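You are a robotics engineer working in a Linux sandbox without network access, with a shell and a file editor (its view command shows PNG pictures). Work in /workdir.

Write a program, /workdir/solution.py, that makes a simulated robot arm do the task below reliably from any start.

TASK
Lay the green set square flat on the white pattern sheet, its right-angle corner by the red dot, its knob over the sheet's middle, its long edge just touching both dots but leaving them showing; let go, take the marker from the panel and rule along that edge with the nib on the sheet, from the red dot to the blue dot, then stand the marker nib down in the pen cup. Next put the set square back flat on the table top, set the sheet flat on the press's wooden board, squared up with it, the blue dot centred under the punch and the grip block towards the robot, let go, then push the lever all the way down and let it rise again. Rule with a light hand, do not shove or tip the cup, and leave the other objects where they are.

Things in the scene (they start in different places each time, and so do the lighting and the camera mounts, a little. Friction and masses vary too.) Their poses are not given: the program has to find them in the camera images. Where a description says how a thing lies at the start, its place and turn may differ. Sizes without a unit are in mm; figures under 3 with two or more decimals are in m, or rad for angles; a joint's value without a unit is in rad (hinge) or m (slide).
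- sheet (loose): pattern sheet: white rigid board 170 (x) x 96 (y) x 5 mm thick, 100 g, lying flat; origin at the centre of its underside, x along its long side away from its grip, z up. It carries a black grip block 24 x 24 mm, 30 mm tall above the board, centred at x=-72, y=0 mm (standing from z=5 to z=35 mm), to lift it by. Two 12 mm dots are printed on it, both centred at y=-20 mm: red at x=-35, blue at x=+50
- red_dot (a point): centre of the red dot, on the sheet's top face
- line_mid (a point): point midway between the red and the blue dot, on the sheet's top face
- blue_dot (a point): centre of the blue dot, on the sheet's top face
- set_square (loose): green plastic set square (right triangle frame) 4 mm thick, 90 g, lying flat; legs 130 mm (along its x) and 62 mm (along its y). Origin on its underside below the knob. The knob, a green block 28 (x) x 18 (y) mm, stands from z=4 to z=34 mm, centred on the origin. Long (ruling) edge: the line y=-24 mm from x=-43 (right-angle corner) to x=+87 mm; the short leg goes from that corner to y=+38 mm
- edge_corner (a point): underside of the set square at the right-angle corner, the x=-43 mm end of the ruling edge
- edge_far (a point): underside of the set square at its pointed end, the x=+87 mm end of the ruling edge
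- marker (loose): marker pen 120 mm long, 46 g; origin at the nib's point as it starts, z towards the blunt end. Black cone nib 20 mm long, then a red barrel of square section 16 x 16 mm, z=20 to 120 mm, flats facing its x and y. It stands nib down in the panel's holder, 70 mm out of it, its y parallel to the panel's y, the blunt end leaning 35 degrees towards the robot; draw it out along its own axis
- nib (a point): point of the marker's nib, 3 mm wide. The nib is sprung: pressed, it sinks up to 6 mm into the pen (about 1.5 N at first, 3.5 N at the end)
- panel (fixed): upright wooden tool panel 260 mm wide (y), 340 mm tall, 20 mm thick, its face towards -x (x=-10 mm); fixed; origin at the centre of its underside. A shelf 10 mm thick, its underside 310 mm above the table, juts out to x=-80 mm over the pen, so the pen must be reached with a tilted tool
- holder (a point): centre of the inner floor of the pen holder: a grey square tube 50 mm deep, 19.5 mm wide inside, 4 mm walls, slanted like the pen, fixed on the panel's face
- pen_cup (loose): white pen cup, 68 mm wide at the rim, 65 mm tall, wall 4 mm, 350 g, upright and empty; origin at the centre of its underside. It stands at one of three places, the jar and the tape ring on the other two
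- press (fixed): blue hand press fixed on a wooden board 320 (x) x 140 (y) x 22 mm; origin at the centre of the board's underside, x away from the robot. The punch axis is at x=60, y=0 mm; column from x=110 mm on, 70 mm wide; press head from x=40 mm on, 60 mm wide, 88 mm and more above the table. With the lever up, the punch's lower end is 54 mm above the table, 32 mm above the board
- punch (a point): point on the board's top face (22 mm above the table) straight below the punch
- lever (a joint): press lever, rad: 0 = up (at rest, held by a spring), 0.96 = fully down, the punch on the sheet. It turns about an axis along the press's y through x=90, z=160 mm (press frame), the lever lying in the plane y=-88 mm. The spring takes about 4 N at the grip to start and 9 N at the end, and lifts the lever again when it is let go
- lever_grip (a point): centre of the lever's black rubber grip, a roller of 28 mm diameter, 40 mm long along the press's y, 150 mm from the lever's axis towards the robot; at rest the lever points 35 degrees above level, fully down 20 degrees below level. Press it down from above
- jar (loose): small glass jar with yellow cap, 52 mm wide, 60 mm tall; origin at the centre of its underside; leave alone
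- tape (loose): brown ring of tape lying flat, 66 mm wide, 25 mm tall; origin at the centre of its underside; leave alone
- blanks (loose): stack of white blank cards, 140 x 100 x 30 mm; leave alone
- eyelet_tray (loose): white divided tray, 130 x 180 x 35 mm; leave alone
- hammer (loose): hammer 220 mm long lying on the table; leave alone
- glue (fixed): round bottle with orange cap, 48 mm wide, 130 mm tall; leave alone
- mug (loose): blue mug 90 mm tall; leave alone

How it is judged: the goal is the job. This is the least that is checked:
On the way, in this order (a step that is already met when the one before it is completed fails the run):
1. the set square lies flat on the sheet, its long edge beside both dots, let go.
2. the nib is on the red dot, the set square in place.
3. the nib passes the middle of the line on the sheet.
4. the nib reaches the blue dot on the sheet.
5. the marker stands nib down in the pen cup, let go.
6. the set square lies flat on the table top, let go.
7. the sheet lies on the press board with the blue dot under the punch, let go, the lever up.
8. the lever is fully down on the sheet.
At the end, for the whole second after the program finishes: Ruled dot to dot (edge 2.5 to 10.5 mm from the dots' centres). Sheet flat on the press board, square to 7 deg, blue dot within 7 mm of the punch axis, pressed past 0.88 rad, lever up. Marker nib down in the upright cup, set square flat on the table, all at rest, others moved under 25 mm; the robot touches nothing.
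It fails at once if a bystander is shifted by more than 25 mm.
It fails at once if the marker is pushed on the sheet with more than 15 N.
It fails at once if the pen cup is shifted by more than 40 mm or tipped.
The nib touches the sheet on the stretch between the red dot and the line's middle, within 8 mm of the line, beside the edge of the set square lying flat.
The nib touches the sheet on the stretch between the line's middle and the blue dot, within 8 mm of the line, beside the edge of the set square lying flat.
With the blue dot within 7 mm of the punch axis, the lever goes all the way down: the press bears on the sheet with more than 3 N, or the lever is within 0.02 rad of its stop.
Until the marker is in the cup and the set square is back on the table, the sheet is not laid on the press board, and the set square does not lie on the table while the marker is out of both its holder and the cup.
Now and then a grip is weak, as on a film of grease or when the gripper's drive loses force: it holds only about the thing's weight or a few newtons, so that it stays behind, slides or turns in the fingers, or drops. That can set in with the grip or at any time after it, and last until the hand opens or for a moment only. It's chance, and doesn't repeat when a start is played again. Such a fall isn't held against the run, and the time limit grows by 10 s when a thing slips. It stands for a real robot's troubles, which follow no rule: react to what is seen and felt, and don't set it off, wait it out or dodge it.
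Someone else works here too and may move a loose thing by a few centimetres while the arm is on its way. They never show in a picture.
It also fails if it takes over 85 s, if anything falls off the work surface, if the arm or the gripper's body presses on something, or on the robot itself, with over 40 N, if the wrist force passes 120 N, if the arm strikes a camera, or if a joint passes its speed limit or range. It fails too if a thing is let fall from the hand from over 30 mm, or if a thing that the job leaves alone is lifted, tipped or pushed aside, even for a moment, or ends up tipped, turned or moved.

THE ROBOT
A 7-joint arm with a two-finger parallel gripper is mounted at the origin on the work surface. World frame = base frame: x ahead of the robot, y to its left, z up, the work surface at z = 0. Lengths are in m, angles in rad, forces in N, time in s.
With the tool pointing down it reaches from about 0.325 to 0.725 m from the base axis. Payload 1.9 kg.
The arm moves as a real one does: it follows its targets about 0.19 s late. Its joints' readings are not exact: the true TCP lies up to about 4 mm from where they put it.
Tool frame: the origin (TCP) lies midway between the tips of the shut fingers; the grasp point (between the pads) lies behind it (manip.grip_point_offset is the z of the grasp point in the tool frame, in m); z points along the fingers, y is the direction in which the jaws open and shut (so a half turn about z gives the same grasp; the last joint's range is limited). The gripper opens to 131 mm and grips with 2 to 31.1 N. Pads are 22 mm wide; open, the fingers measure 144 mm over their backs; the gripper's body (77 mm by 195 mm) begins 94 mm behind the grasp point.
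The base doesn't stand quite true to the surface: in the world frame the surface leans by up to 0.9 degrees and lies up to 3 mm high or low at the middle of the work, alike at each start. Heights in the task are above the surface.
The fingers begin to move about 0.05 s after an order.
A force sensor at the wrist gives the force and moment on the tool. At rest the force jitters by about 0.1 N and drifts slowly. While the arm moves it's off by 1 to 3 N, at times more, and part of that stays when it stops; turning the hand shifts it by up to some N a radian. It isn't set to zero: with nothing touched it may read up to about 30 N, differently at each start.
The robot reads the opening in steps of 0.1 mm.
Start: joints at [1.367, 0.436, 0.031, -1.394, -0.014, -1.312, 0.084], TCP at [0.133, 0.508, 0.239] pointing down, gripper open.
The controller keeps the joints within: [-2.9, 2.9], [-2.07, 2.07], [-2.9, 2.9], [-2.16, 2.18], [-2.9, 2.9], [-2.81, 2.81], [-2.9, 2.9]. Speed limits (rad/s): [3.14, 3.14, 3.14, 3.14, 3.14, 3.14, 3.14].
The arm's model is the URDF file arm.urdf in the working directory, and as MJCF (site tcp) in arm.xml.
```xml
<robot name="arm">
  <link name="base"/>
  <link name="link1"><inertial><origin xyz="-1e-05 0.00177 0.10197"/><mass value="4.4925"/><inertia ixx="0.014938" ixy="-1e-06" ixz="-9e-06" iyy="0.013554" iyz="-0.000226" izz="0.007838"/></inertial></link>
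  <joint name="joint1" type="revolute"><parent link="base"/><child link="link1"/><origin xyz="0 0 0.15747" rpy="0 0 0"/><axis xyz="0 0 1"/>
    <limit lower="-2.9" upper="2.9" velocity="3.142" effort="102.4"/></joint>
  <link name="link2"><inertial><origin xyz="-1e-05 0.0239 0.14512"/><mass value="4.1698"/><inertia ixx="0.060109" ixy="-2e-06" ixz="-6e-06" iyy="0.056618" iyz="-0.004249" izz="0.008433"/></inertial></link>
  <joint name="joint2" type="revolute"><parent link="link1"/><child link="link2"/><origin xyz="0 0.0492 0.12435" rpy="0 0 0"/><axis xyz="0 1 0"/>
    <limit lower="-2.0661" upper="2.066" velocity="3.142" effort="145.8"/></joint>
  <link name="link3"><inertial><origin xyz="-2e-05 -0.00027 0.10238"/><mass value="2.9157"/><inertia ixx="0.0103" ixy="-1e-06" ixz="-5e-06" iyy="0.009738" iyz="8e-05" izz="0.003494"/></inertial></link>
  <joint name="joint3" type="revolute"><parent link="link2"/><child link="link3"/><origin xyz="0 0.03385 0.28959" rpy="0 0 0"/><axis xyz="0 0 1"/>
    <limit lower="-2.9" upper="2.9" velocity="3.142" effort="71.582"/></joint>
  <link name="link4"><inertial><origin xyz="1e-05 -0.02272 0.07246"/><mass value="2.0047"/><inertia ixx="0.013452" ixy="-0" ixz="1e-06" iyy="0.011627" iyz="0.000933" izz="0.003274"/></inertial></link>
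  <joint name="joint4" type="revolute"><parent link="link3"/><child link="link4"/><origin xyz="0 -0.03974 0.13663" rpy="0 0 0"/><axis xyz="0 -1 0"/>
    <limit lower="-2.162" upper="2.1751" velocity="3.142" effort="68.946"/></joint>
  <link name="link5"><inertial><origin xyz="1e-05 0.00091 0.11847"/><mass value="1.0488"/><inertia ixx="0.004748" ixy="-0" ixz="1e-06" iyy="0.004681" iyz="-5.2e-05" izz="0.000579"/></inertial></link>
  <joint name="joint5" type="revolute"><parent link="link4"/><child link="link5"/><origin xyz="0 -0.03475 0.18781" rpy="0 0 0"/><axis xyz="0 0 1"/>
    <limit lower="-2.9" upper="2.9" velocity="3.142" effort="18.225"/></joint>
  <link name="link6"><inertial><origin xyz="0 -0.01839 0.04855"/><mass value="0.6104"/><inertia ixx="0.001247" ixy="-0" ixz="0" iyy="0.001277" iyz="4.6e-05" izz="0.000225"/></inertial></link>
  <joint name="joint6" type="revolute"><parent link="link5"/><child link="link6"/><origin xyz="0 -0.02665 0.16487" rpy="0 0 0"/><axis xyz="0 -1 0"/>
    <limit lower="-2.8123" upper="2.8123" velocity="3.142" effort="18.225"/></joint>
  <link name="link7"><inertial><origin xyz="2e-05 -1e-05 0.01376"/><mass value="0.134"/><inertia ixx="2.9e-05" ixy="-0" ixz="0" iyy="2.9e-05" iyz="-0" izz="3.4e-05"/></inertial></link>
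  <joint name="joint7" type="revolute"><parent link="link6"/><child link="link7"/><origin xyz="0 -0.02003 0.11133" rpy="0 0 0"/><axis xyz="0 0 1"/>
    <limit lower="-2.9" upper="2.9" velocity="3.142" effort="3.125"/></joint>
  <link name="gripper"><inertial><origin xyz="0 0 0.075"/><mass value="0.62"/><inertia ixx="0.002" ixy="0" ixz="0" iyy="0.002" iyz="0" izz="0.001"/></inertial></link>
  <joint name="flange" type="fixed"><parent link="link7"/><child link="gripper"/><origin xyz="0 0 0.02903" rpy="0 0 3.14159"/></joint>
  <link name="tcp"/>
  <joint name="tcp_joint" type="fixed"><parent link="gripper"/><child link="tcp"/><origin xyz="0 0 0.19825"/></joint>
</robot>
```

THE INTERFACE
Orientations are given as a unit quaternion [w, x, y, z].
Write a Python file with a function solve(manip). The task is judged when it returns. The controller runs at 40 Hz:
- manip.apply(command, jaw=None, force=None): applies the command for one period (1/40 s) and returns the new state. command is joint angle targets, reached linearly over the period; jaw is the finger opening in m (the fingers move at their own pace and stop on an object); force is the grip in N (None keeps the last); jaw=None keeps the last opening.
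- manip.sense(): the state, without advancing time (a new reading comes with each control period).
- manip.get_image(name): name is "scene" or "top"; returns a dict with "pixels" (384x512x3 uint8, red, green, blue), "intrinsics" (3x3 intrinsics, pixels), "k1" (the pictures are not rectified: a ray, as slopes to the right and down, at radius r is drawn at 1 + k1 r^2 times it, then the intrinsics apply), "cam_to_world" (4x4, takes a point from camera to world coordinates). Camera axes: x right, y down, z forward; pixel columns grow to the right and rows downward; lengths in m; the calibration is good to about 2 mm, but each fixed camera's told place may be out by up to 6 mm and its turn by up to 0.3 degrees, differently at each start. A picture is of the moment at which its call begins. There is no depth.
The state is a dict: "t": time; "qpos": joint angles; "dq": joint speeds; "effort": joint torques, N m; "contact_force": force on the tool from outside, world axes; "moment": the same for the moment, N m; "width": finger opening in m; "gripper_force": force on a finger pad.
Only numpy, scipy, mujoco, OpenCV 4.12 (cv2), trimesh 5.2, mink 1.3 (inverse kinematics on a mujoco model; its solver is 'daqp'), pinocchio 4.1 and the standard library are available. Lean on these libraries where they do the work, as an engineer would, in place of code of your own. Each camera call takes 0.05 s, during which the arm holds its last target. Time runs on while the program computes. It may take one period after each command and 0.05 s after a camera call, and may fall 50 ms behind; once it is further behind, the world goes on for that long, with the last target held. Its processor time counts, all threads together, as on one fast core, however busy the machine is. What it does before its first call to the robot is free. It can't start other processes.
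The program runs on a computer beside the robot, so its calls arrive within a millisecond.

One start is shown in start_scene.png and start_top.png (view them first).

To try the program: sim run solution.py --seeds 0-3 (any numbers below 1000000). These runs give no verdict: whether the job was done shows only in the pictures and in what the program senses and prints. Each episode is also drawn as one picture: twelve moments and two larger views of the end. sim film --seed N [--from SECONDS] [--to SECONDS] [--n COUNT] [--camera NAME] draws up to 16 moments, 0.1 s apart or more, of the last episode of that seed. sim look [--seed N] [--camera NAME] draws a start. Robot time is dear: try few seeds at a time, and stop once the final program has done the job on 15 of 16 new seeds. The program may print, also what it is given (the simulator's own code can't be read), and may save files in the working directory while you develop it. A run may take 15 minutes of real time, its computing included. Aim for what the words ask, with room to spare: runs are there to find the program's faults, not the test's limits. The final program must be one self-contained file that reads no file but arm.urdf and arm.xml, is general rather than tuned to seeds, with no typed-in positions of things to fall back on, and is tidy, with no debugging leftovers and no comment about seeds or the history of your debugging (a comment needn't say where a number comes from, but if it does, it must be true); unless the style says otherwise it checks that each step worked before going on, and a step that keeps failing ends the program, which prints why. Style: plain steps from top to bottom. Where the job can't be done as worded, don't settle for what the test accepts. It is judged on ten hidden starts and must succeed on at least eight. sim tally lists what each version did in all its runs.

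```bash
cd /workdir; ls -la; cat arm.xml; sim --help; nproc
```

View /workdir/start_scene.png

View /workdir/start_top.png

```text
total 560
drwxr-xr-x  3 agent agent   4096 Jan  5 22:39 .
drwxr-xr-x 23 root  root    4096 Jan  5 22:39 ..
-rw-r--r--  1 agent agent   3476 Jan  1  1970 arm.urdf
-rw-r--r--  1 agent agent   2415 Jan  1  1970 arm.xml
drwxr-xr-x  2 agent agent   4096 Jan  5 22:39 pics
-rw-r--r--  1 agent agent 310138 Jan  1  1970 start_scene.png
-rw-r--r--  1 agent agent 240337 Jan  1  1970 start_top.png
<mujoco model="arm">
  <compiler angle="radian" eulerseq="XYZ"/>
  <worldbody>
    <body name="link1" pos="0 0 0.15747" euler="0 0 0">
      <joint name="joint1" axis="0 0 1" range="-2.9 2.9" armature="1.27"/>
      <inertial pos="-1e-05 0.00177 0.10197" mass="4.4925" fullinertia="0.014938 0.013554 0.007838 -1e-06 -9e-06 -0.000226"/>
      <body name="link2" pos="0 0.0492 0.12435" euler="0 0 0">
        <joint name="joint2" axis="0 1 0" range="-2.0661 2.066" armature="2.02"/>
        <inertial pos="-1e-05 0.0239 0.14512" mass="4.1698" fullinertia="0.060109 0.056618 0.008433 -2e-06 -6e-06 -0.004249"/>
        <body name="link3" pos="0 0.03385 0.28959" euler="0 0 0">
          <joint name="joint3" axis="0 0 1" range="-2.9 2.9" armature="0.621"/>
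          <inertial pos="-2e-05 -0.00027 0.10238" mass="2.9157" fullinertia="0.0103 0.009738 0.003494 -1e-06 -5e-06 8e-05"/>
          <body name="link4" pos="0 -0.03974 0.13663" euler="0 0 0">
            <joint name="joint4" axis="0 -1 0" range="-2.162 2.1751" armature="0.595"/>
            <inertial pos="1e-05 -0.02272 0.07246" mass="2.0047" fullinertia="0.013452 0.011627 0.003274 -0 1e-06 0.000933"/>
            <body name="link5" pos="0 -0.03475 0.18781" euler="0 0 0">
              <joint name="joint5" axis="0 0 1" range="-2.9 2.9" armature="0.111"/>
              <inertial pos="1e-05 0.00091 0.11847" mass="1.0488" fullinertia="0.004748 0.004681 0.000579 -0 1e-06 -5.2e-05"/>
              <body name="link6" pos="0 -0.02665 0.16487" euler="0 0 0">
                <joint name="joint6" axis="0 -1 0" range="-2.8123 2.8123" armature="0.111"/>
                <inertial pos="0 -0.01839 0.04855" mass="0.6104" fullinertia="0.001247 0.001277 0.000225 -0 0 4.6e-05"/>
                <body name="link7" pos="0 -0.02003 0.11133" euler="0 0 0">
                  <joint name="joint7" axis="0 0 1" range="-2.9 2.9" armature="0.00833"/>
                  <inertial pos="2e-05 -1e-05 0.01376" mass="0.134" fullinertia="2.9e-05 2.9e-05 3.4e-05 -0 0 -0"/>
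                  <body name="gripper" pos="0 0 0.02903" euler="0 0 3.14159">
                    <inertial pos="0 0 0.075" mass="0.62" diaginertia="0.002 0.002 0.001"/>
                    <site name="tcp" pos="0 0 0.19825"/>
                  </body>
                </body>
              </body>
            </body>
          </body>
        </body>
      </body>
    </body>
  </worldbody>
</mujoco>usage: sim [-h] {run,look,film,tally} ...

positional arguments:
  {run,look,film,tally}

options:
  -h, --help            show this help message and exit
4
```

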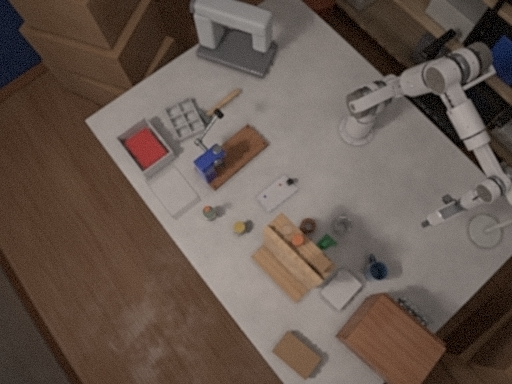

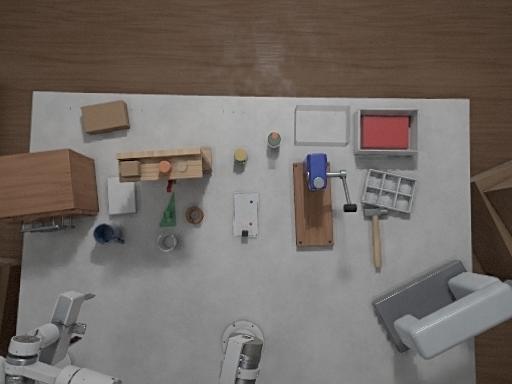

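```bash
cd /workdir; for c in run look film tally; do sim $c --help; done; ls pics; sim tally; python3 -c "import matplotlib; print(matplotlib.__version__)"; python3 -c "import mujoco,scipy; print(mujoco.__version__, scipy.__version__)"
```

```bash
cd /workdir; mkdir -p dev; python3 -c "
import cv2
a=cv2.imread('start_top.png')[120:280,90:390]
cv2.imwrite('dev/a.png',cv2.resize(a,None,fx=5,fy=5,interpolation=cv2.INTER_CUBIC))
a=cv2.imread('start_scene.png')[100:320,170:400]
cv2.imwrite('dev/b.png',cv2.resize(a,None,fx=5,fy=5,interpolation=cv2.INTER_CUBIC))
"
```

View /workdir/dev/a.png

View /workdir/dev/b.png

```text
usage: sim run [-h] [--seeds SEEDS] [--film] program

positional arguments:
  program

options:
  -h, --help     show this help message and exit
  --seeds SEEDS
  --film
usage: sim look [-h] [--seed SEED] [--camera CAMERA]

options:
  -h, --help       show this help message and exit
  --seed SEED
  --camera CAMERA
usage: sim film [-h] [--seed SEED] [--from START] [--to STOP] [--n N]
                [--camera CAMERA]

options:
  -h, --help       show this help message and exit
  --seed SEED
  --from START
  --to STOP
  --n N
  --camera CAMERA
usage: sim tally [-h] [program]

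positional arguments:
  program

options:
  -h, --help  show this help message and exit
no runs yet
3.10.0 1.16.1
Traceback (most recent call last):
  File "<string>", line 1, in <module>
    import matplotlib; print(matplotlib.__version__)
    ^^^^^^^^^^^^^^^^^
ModuleNotFoundError: No module named 'matplotlib'
```

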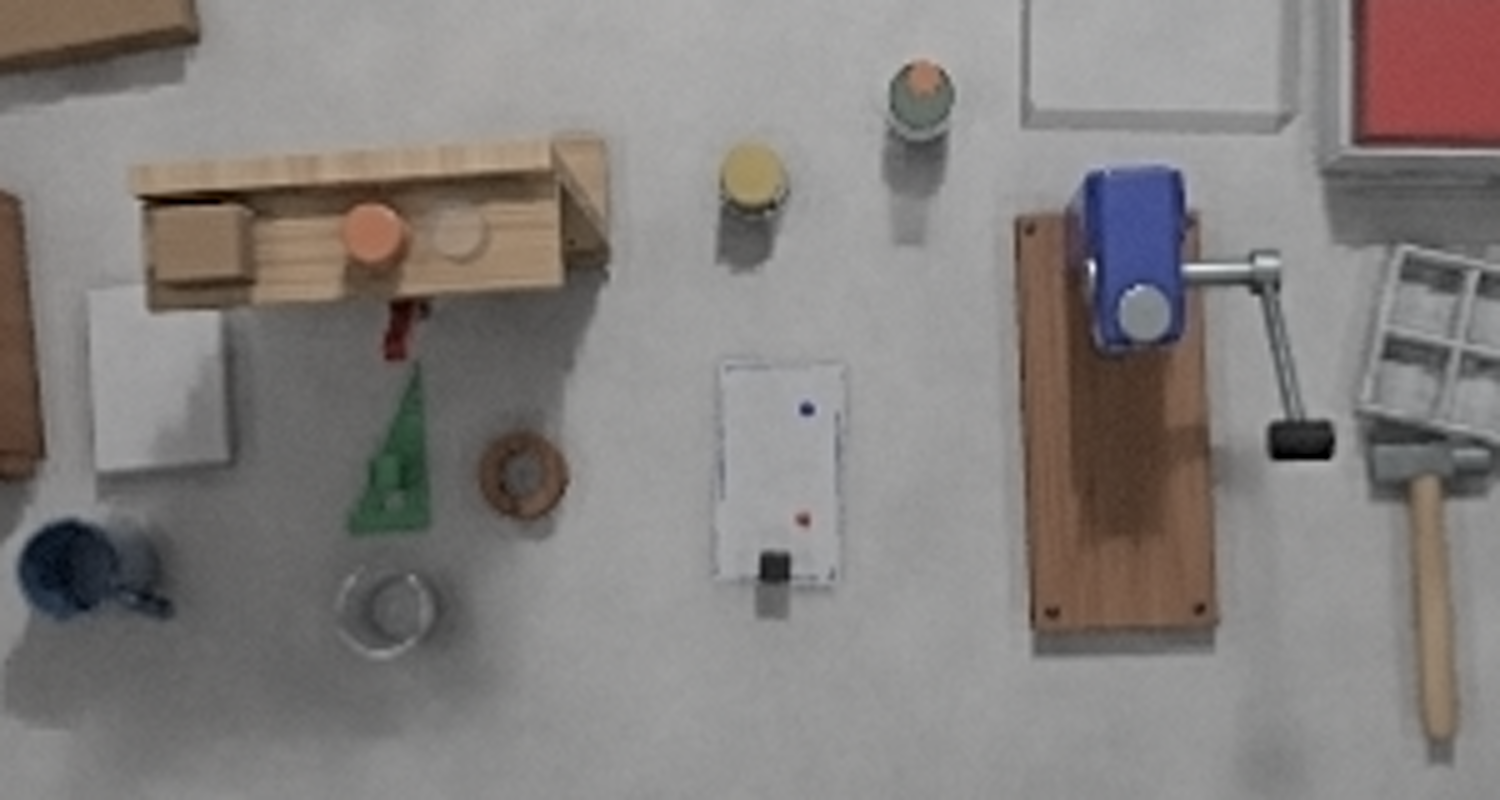

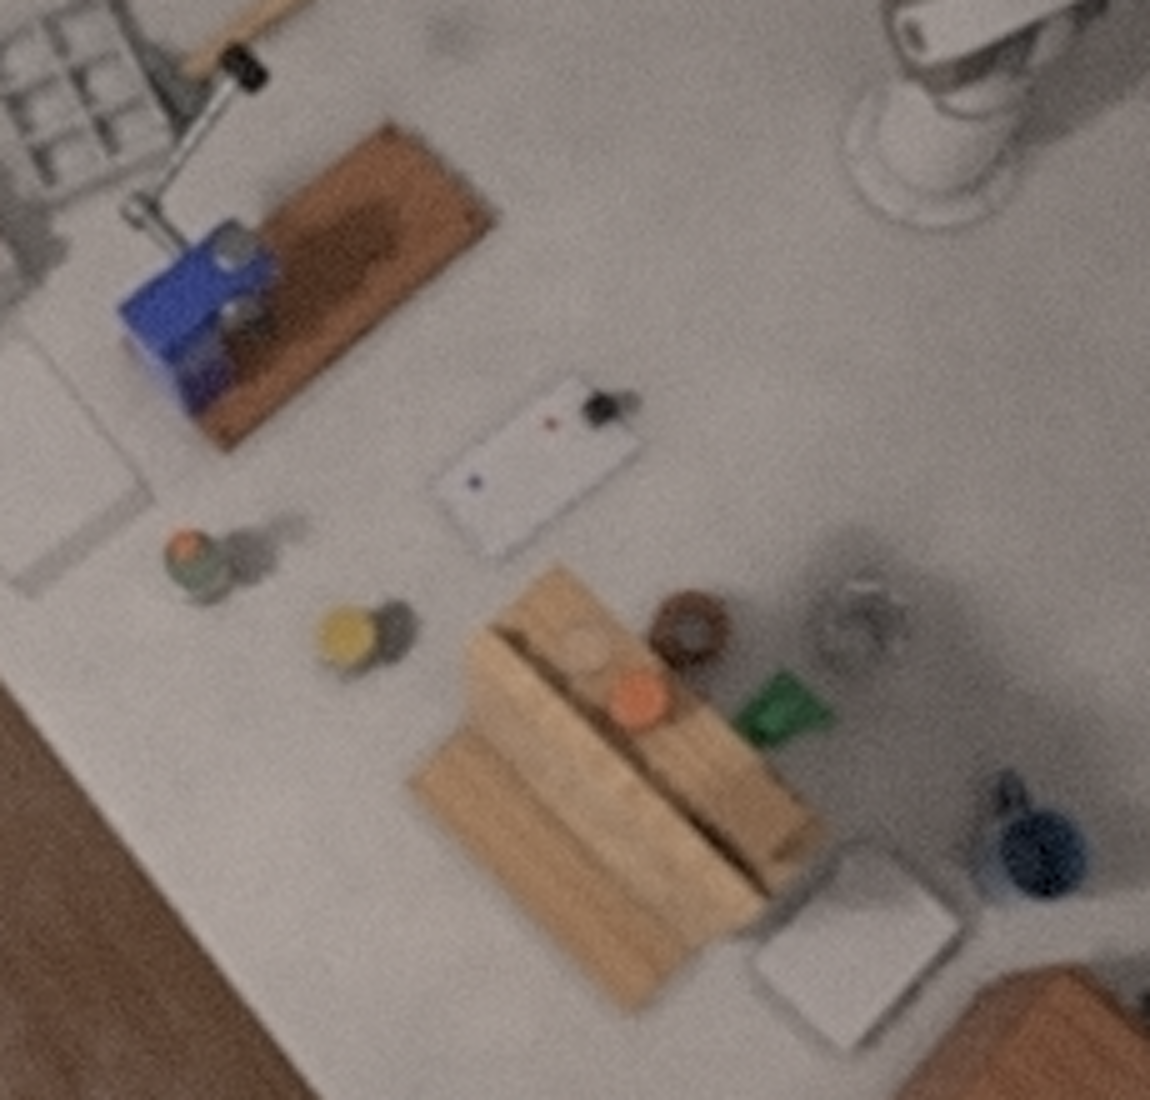

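```bash
cd /workdir; sim look --seed 1; sim look --seed 2 --camera top; ls -la pics
cat > dev/cap.py <<'E'
import numpy as np, pickle, time, os
def solve(manip):
    d={'s':manip.sense()}
    d['top']=[manip.get_image('top') for i in range(4)]
    d['scene']=[manip.get_image('scene') for i in range(4)]
    n=int(abs(d['top'][0]['cam_to_world'][0,3])*1e8)
    pickle.dump(d,open('/workdir/dev/cap_%d.pkl'%n,'wb'))
    np.set_printoptions(precision=4,suppress=True)
    print('saved',n,manip.grip_point_offset, d['s'])
    for k in('top','scene'):
        print({a:b for a,b in d[k][0].items() if a!='pixels'})
E
time sim run dev/cap.py --seeds 0-1
```

```text
picture: /workdir/pics/look_1.png
picture: /workdir/pics/look_2.png
total 564
drwxr-xr-x 2 agent agent   4096 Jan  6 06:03 .
drwxr-xr-x 4 agent agent   4096 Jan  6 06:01 ..
-rw-r--r-- 1 agent agent 317091 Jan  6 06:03 look_1.png
-rw-r--r-- 1 agent agent 246613 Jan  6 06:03 look_2.png
seed 0: ran (1.7 s)
  peaks (forces smoothed over 0.04 s; joint_speed as a share of its limit): {'wrist_N': 0.05, 'joint_speed': 0.0}
  printed:
    saved 41726745 -0.0115 {'t': 0.0, 'qpos': array([ 1.3668,  0.4357,  0.0328, -1.3999, -0.0118, -1.3125,  0.0837]), 'dq': array([-0.0021, -0.0003, -0.0016,  0.0001, -0.0001,  0.0013, -0.0003]), 'effort': array([ -0.2591, -25.8144,  -1.6701,   8.7152,  -0.6558,  -0.0051,
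             0.0414]), 'contact_force': array([  5.8379,  11.1706, -18.7075]), 'moment': array([ 0.2964, -0.3583, -0.1236]), 'gripper_force': 0.0, 'width': 0.131193}
    {'intrinsics': array([[417.0516,   0.    , 249.4574],
           [  0.    , 417.0516, 198.7012],
           [  0.    ,   0.    ,   1.    ]]), 'k1': 0.05130053733712363, 'cam_to_world': array([[-0.0073, -0.9963,  0.0852,  0.4173],
           [-1.    ,  0.0069, -0.0048, -0.0349],
           [ 0.0042, -0.0852, -0.9964,  1.6045],
           [ 0.    ,  0.    ,  0.    ,  1.    ]])}
    {'intrinsics': array([[393.1049,   0.    , 260.3504],
           [  0.    , 393.1049, 189.4655],
           [  0.    ,   0.    ,   1.    ]]), 'k1': -0.0752161023431699, 'cam_to_world': array([[-0.7623,  0.613 , -0.2076,  0.8512],
           [ 0.6471,  0.7263, -0.2319,  0.3423],
           [ 0.0086, -0.3111, -0.9503,  1.6554],
           [ 0.    ,  0.    ,  0.    ,  1.    ]])}
seed 1: ran (1.7 s)
  peaks (forces smoothed over 0.04 s; joint_speed as a share of its limit): {'wrist_N': 0.05, 'joint_speed': 0.0}
  printed:
    saved 39986721 -0.0115 {'t': 0.0, 'qpos': array([ 1.3668,  0.4357,  0.0328, -1.3999, -0.0118, -1.3124,  0.0837]), 'dq': array([-0.002 ,  0.    , -0.0002,  0.0007,  0.    ,  0.0007, -0.    ]), 'effort': array([ -0.2531, -25.7696,  -1.6486,   8.7685,  -0.6159,   0.0121,
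             0.0407]), 'contact_force': array([  1.6497, -10.6848,  -4.8249]), 'moment': array([-0.1216,  0.0237, -0.113 ]), 'gripper_force': 0.0, 'width': 0.131193}
    {'intrinsics': array([[417.0516,   0.    , 249.4574],
           [  0.    , 417.0516, 198.7012],
           [  0.    ,   0.    ,   1.    ]]), 'k1': 0.05130053733712363, 'cam_to_world': array([[-0.0201, -0.9955,  0.0926,  0.3999],
           [-0.9998,  0.0201, -0.0013, -0.0243],
           [-0.0006, -0.0926, -0.9957,  1.6256],
           [ 0.    ,  0.    ,  0.    ,  1.    ]])}
    {'intrinsics': array([[393.1049,   0.    , 260.3504],
           [  0.    , 393.1049, 189.4655],
           [  0.    ,   0.    ,   1.    ]]), 'k1': -0.0752161023431699, 'cam_to_world': array([[-0.7297,  0.6507, -0.2102,  0.8538],
           [ 0.6838,  0.6965, -0.2176,  0.3208],
           [ 0.0048, -0.3025, -0.9531,  1.6171],
           [ 0.    ,  0.    ,  0.    ,  1.    ]])}
2 run

real	0m4.880s
user	0m0.040s
sys	0m0.000s
```

```bash
cd /workdir; mv dev/cap_41726745.pkl dev/s0.pkl; mv dev/cap_39986721.pkl dev/s1.pkl
sim run dev/cap.py --seeds 2-13 | grep -E "^seed|saved" | awk '/^seed/{s=$2; sub(":","",s)} /saved/{print "mv dev/cap_"$2".pkl dev/s"s".pkl"}' | sh; ls dev
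python3 -c "
import cv2,pickle,numpy as np
for k,sl in(('top',np.s_[100:300,70:410]),('scene',np.s_[80:340,120:460])):
  ims=[cv2.resize(pickle.load(open(f'dev/s{i}.pkl','rb'))[k][0]['pixels'][sl][:,:,::-1],None,fx=1.8,fy=1.8,interpolation=cv2.INTER_CUBIC) for i in range(1,13)]
  cv2.imwrite(f'dev/{k}.png',np.vstack([np.hstack(ims[i:i+3]) for i in range(0,12,3)]))
"
```

View /workdir/dev/top.png

View /workdir/dev/scene.png

```text
a.png
b.png
cap.py
s0.pkl
s1.pkl
s10.pkl
s11.pkl
s12.pkl
s13.pkl
s2.pkl
s3.pkl
s4.pkl
s5.pkl
s6.pkl
s7.pkl
s8.pkl
s9.pkl
```

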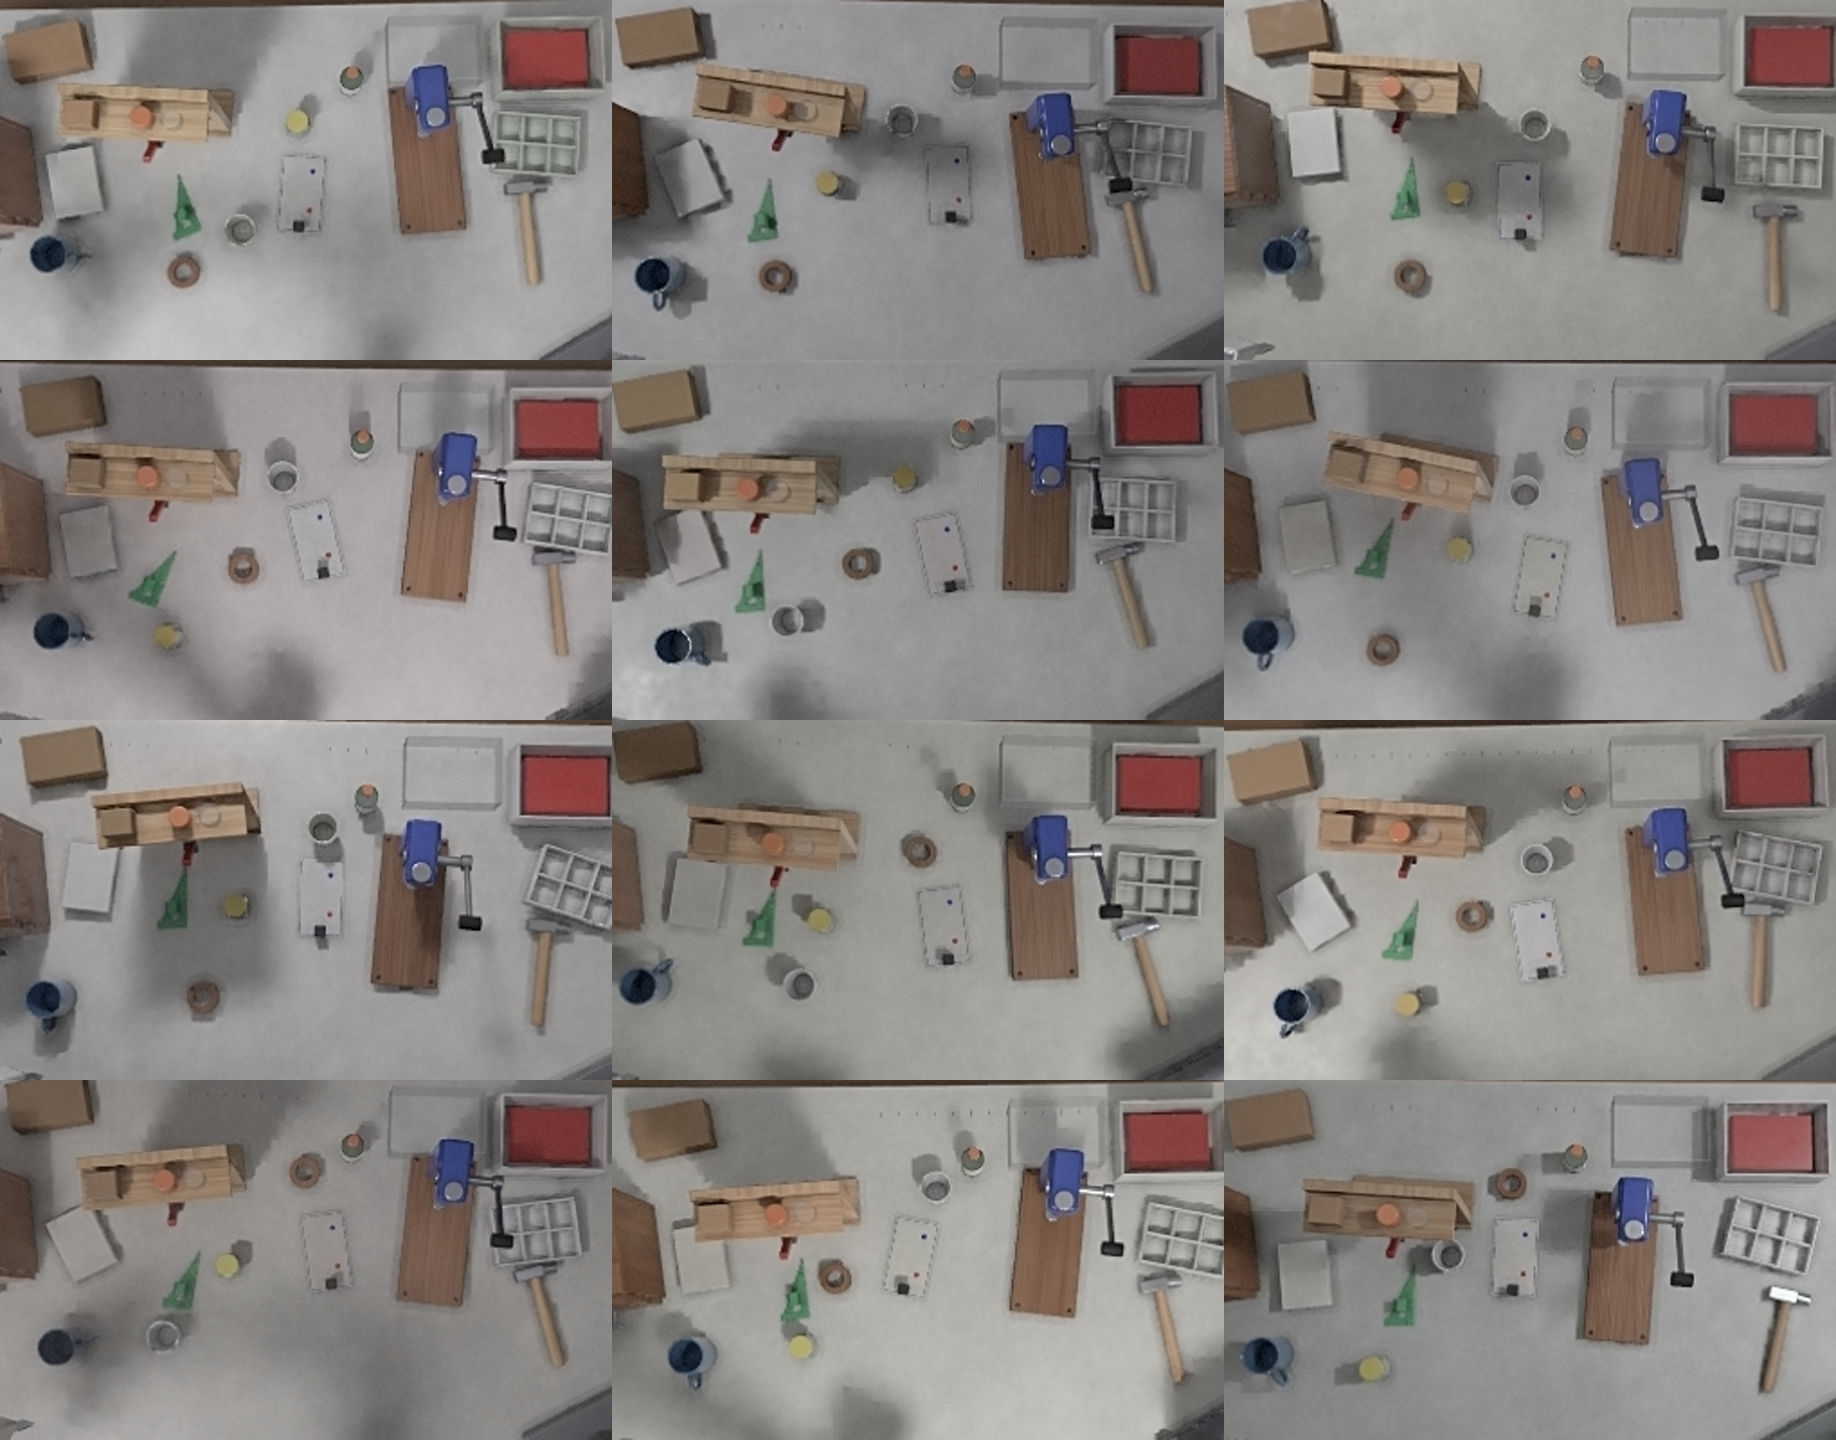

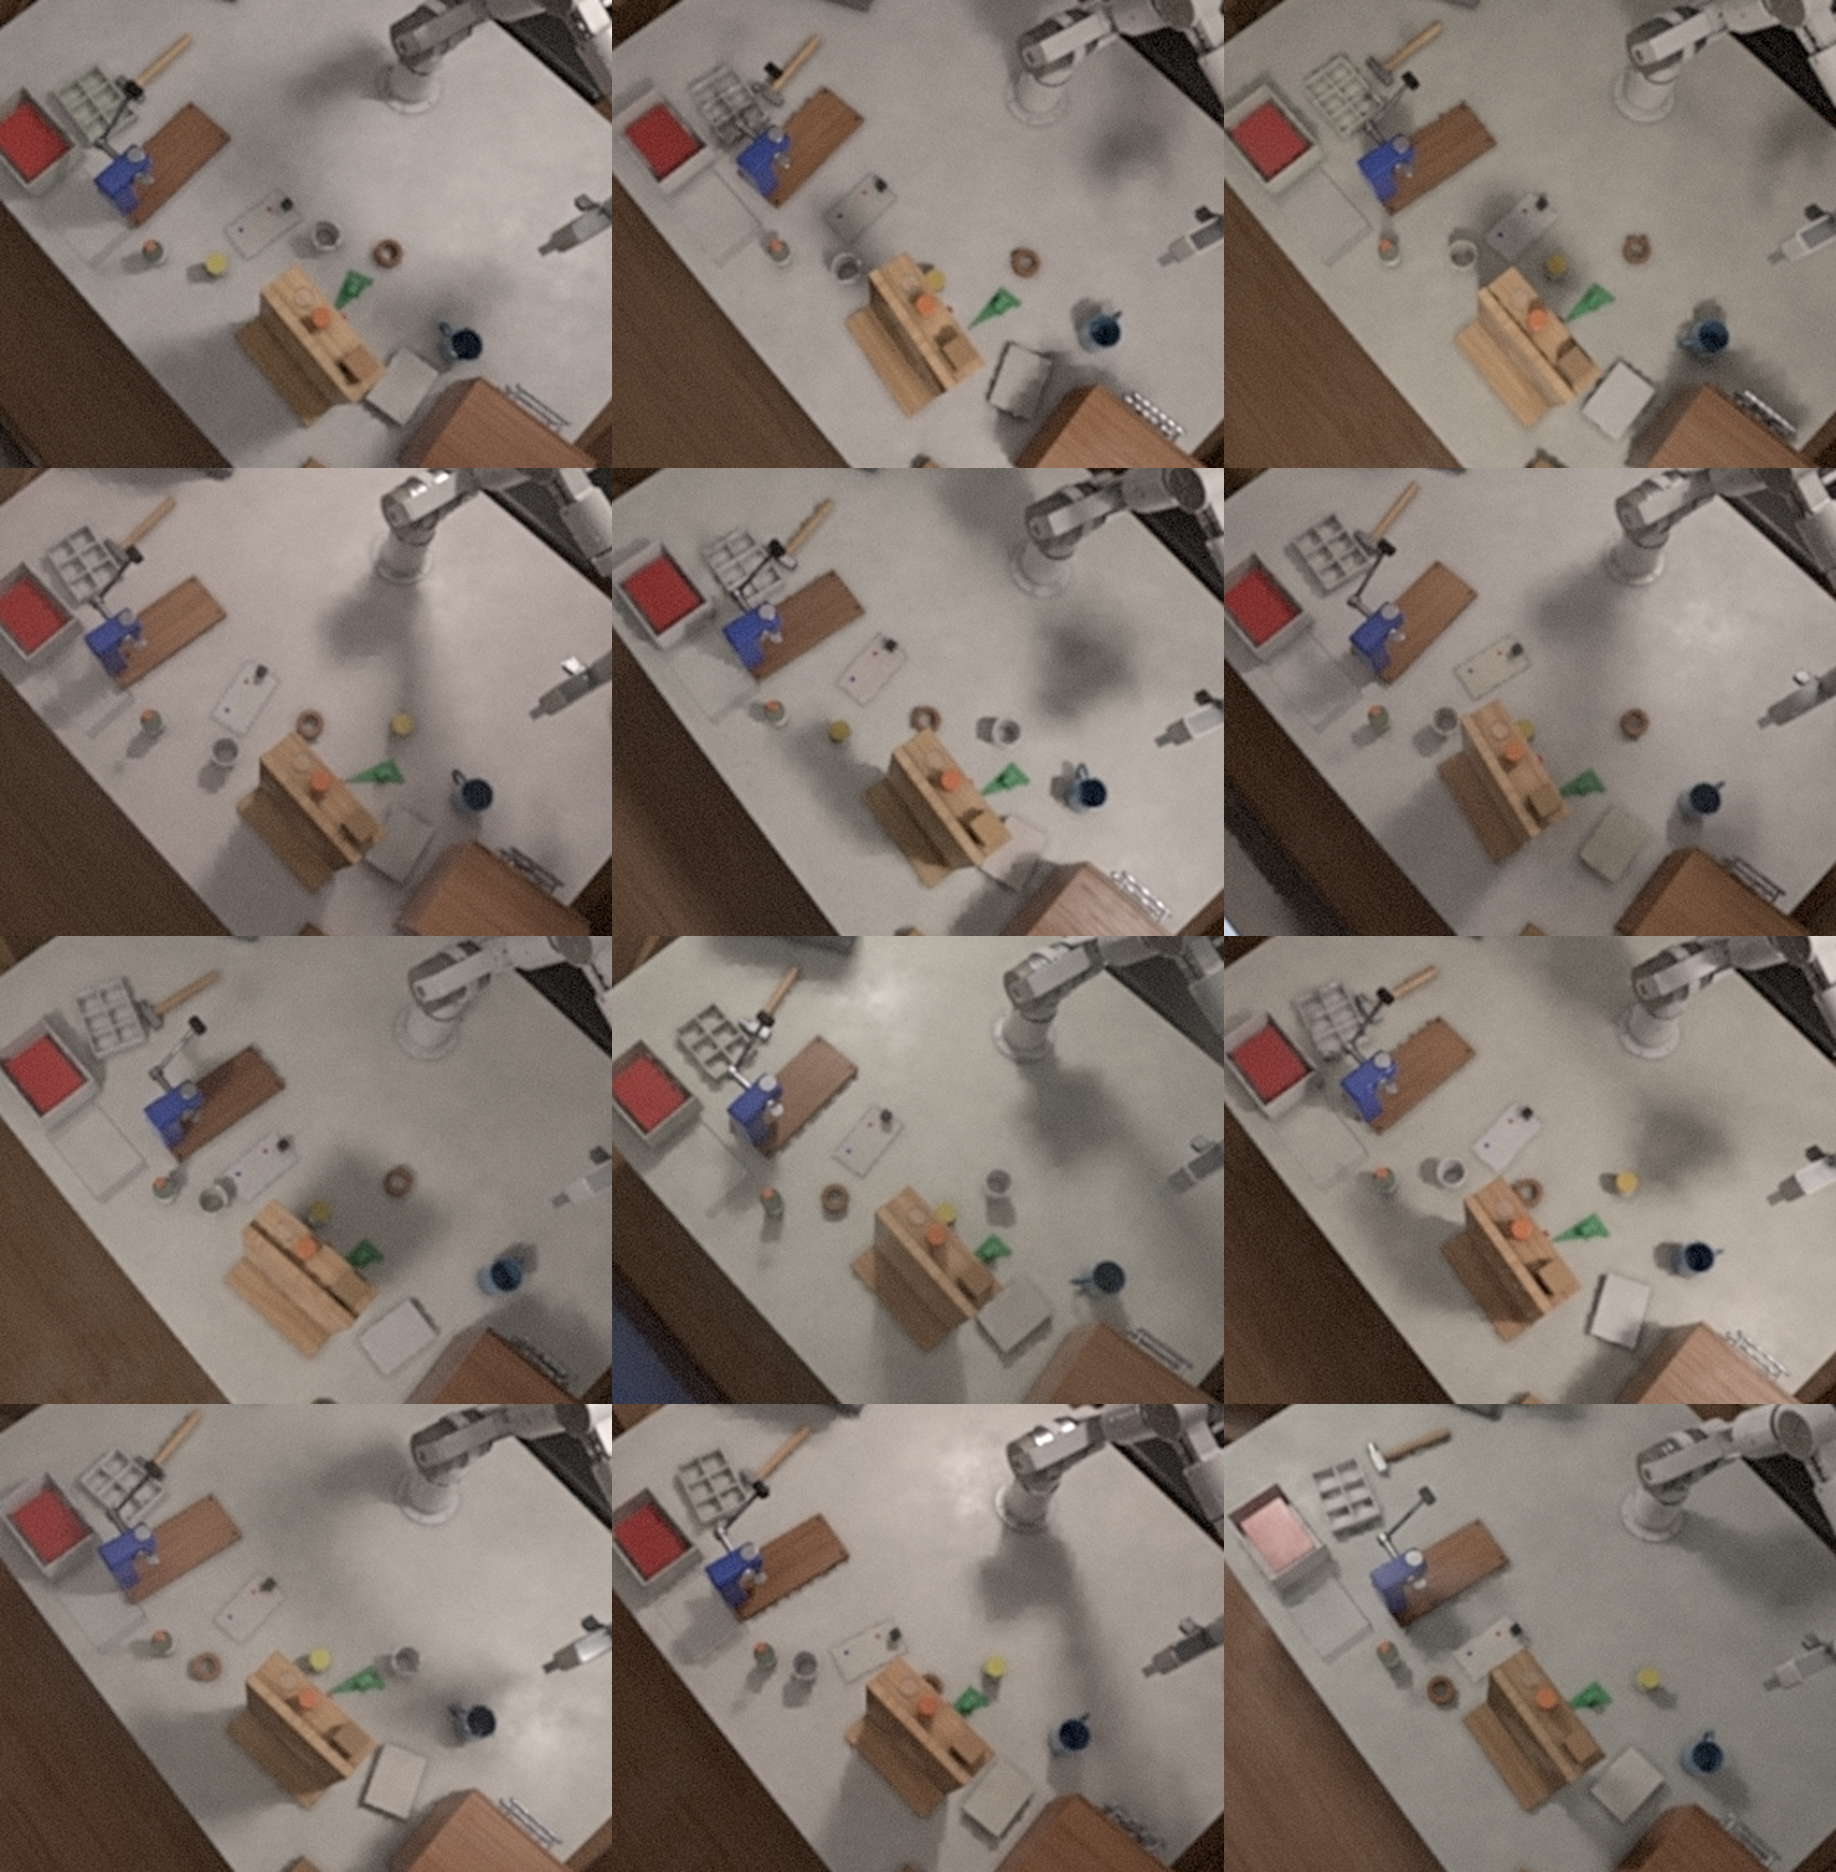

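```bash
cd /workdir; cat > dev/u.py <<'E'
import cv2,pickle,numpy as np
np.set_printoptions(precision=4,suppress=True,linewidth=160)
def load(i): return pickle.load(open(f'/workdir/dev/s{i}.pkl','rb'))
def avg(d,k='top'):
    im=dict(d[k][0]); im['pixels']=np.mean([x['pixels'] for x in d[k]],0).astype(np.float32); return im
def proj(im,P):
    T=im['cam_to_world'];c=(np.asarray(P,float)-T[:3,3])@T[:3,:3];s=c[...,:2]/c[...,2:]
    s=s*(1+im['k1']*(s**2).sum(-1,keepdims=True));K=im['intrinsics'];return s*K[0,0]+K[:2,2]
def grid(ims,n):
    ims=list(ims)
    while len(ims)%n: ims.append(ims[0]*0)
    return np.vstack([np.hstack(ims[i:i+n]) for i in range(0,len(ims),n)])
def save(p,a): cv2.imwrite('/workdir/dev/'+p,np.clip(a,0,255).astype(np.uint8)[:,:,::-1])
E
cd dev; python3 -c "
from u import *
out=[]
for i in (0,1,2,3,6,12):
    d=load(i);im=avg(d)
    print(np.std([x['pixels'][250:300,250:300] for x in d['top']],0,ddof=1).mean((0,1)),np.std([x['pixels'][150:200,300:350] for x in d['scene']],0,ddof=1).mean((0,1)))
    u,v=proj(im,[.52,.17,0]).astype(int)
    out.append(cv2.resize(im['pixels'][v-50:v+45,u-75:u+75]*1.3,None,fx=6,fy=6,interpolation=cv2.INTER_NEAREST))
save('a.png',grid(out,2))
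"
```

View /workdir/dev/a.png

```text
[1.0218 1.0314 1.0291] [2.2652 2.2723 2.2725]
[1.1097 1.1057 1.1052] [1.9563 1.9542 1.9611]
[1.1578 1.165  1.1655] [2.0852 2.0965 2.0887]
[1.055  1.0514 1.0538] [2.2156 2.2199 2.2186]
[1.0268 1.0192 1.0206] [2.5344 2.5375 2.5394]
[1.0754 1.068  1.0729] [2.3249 2.3286 2.3293]
```

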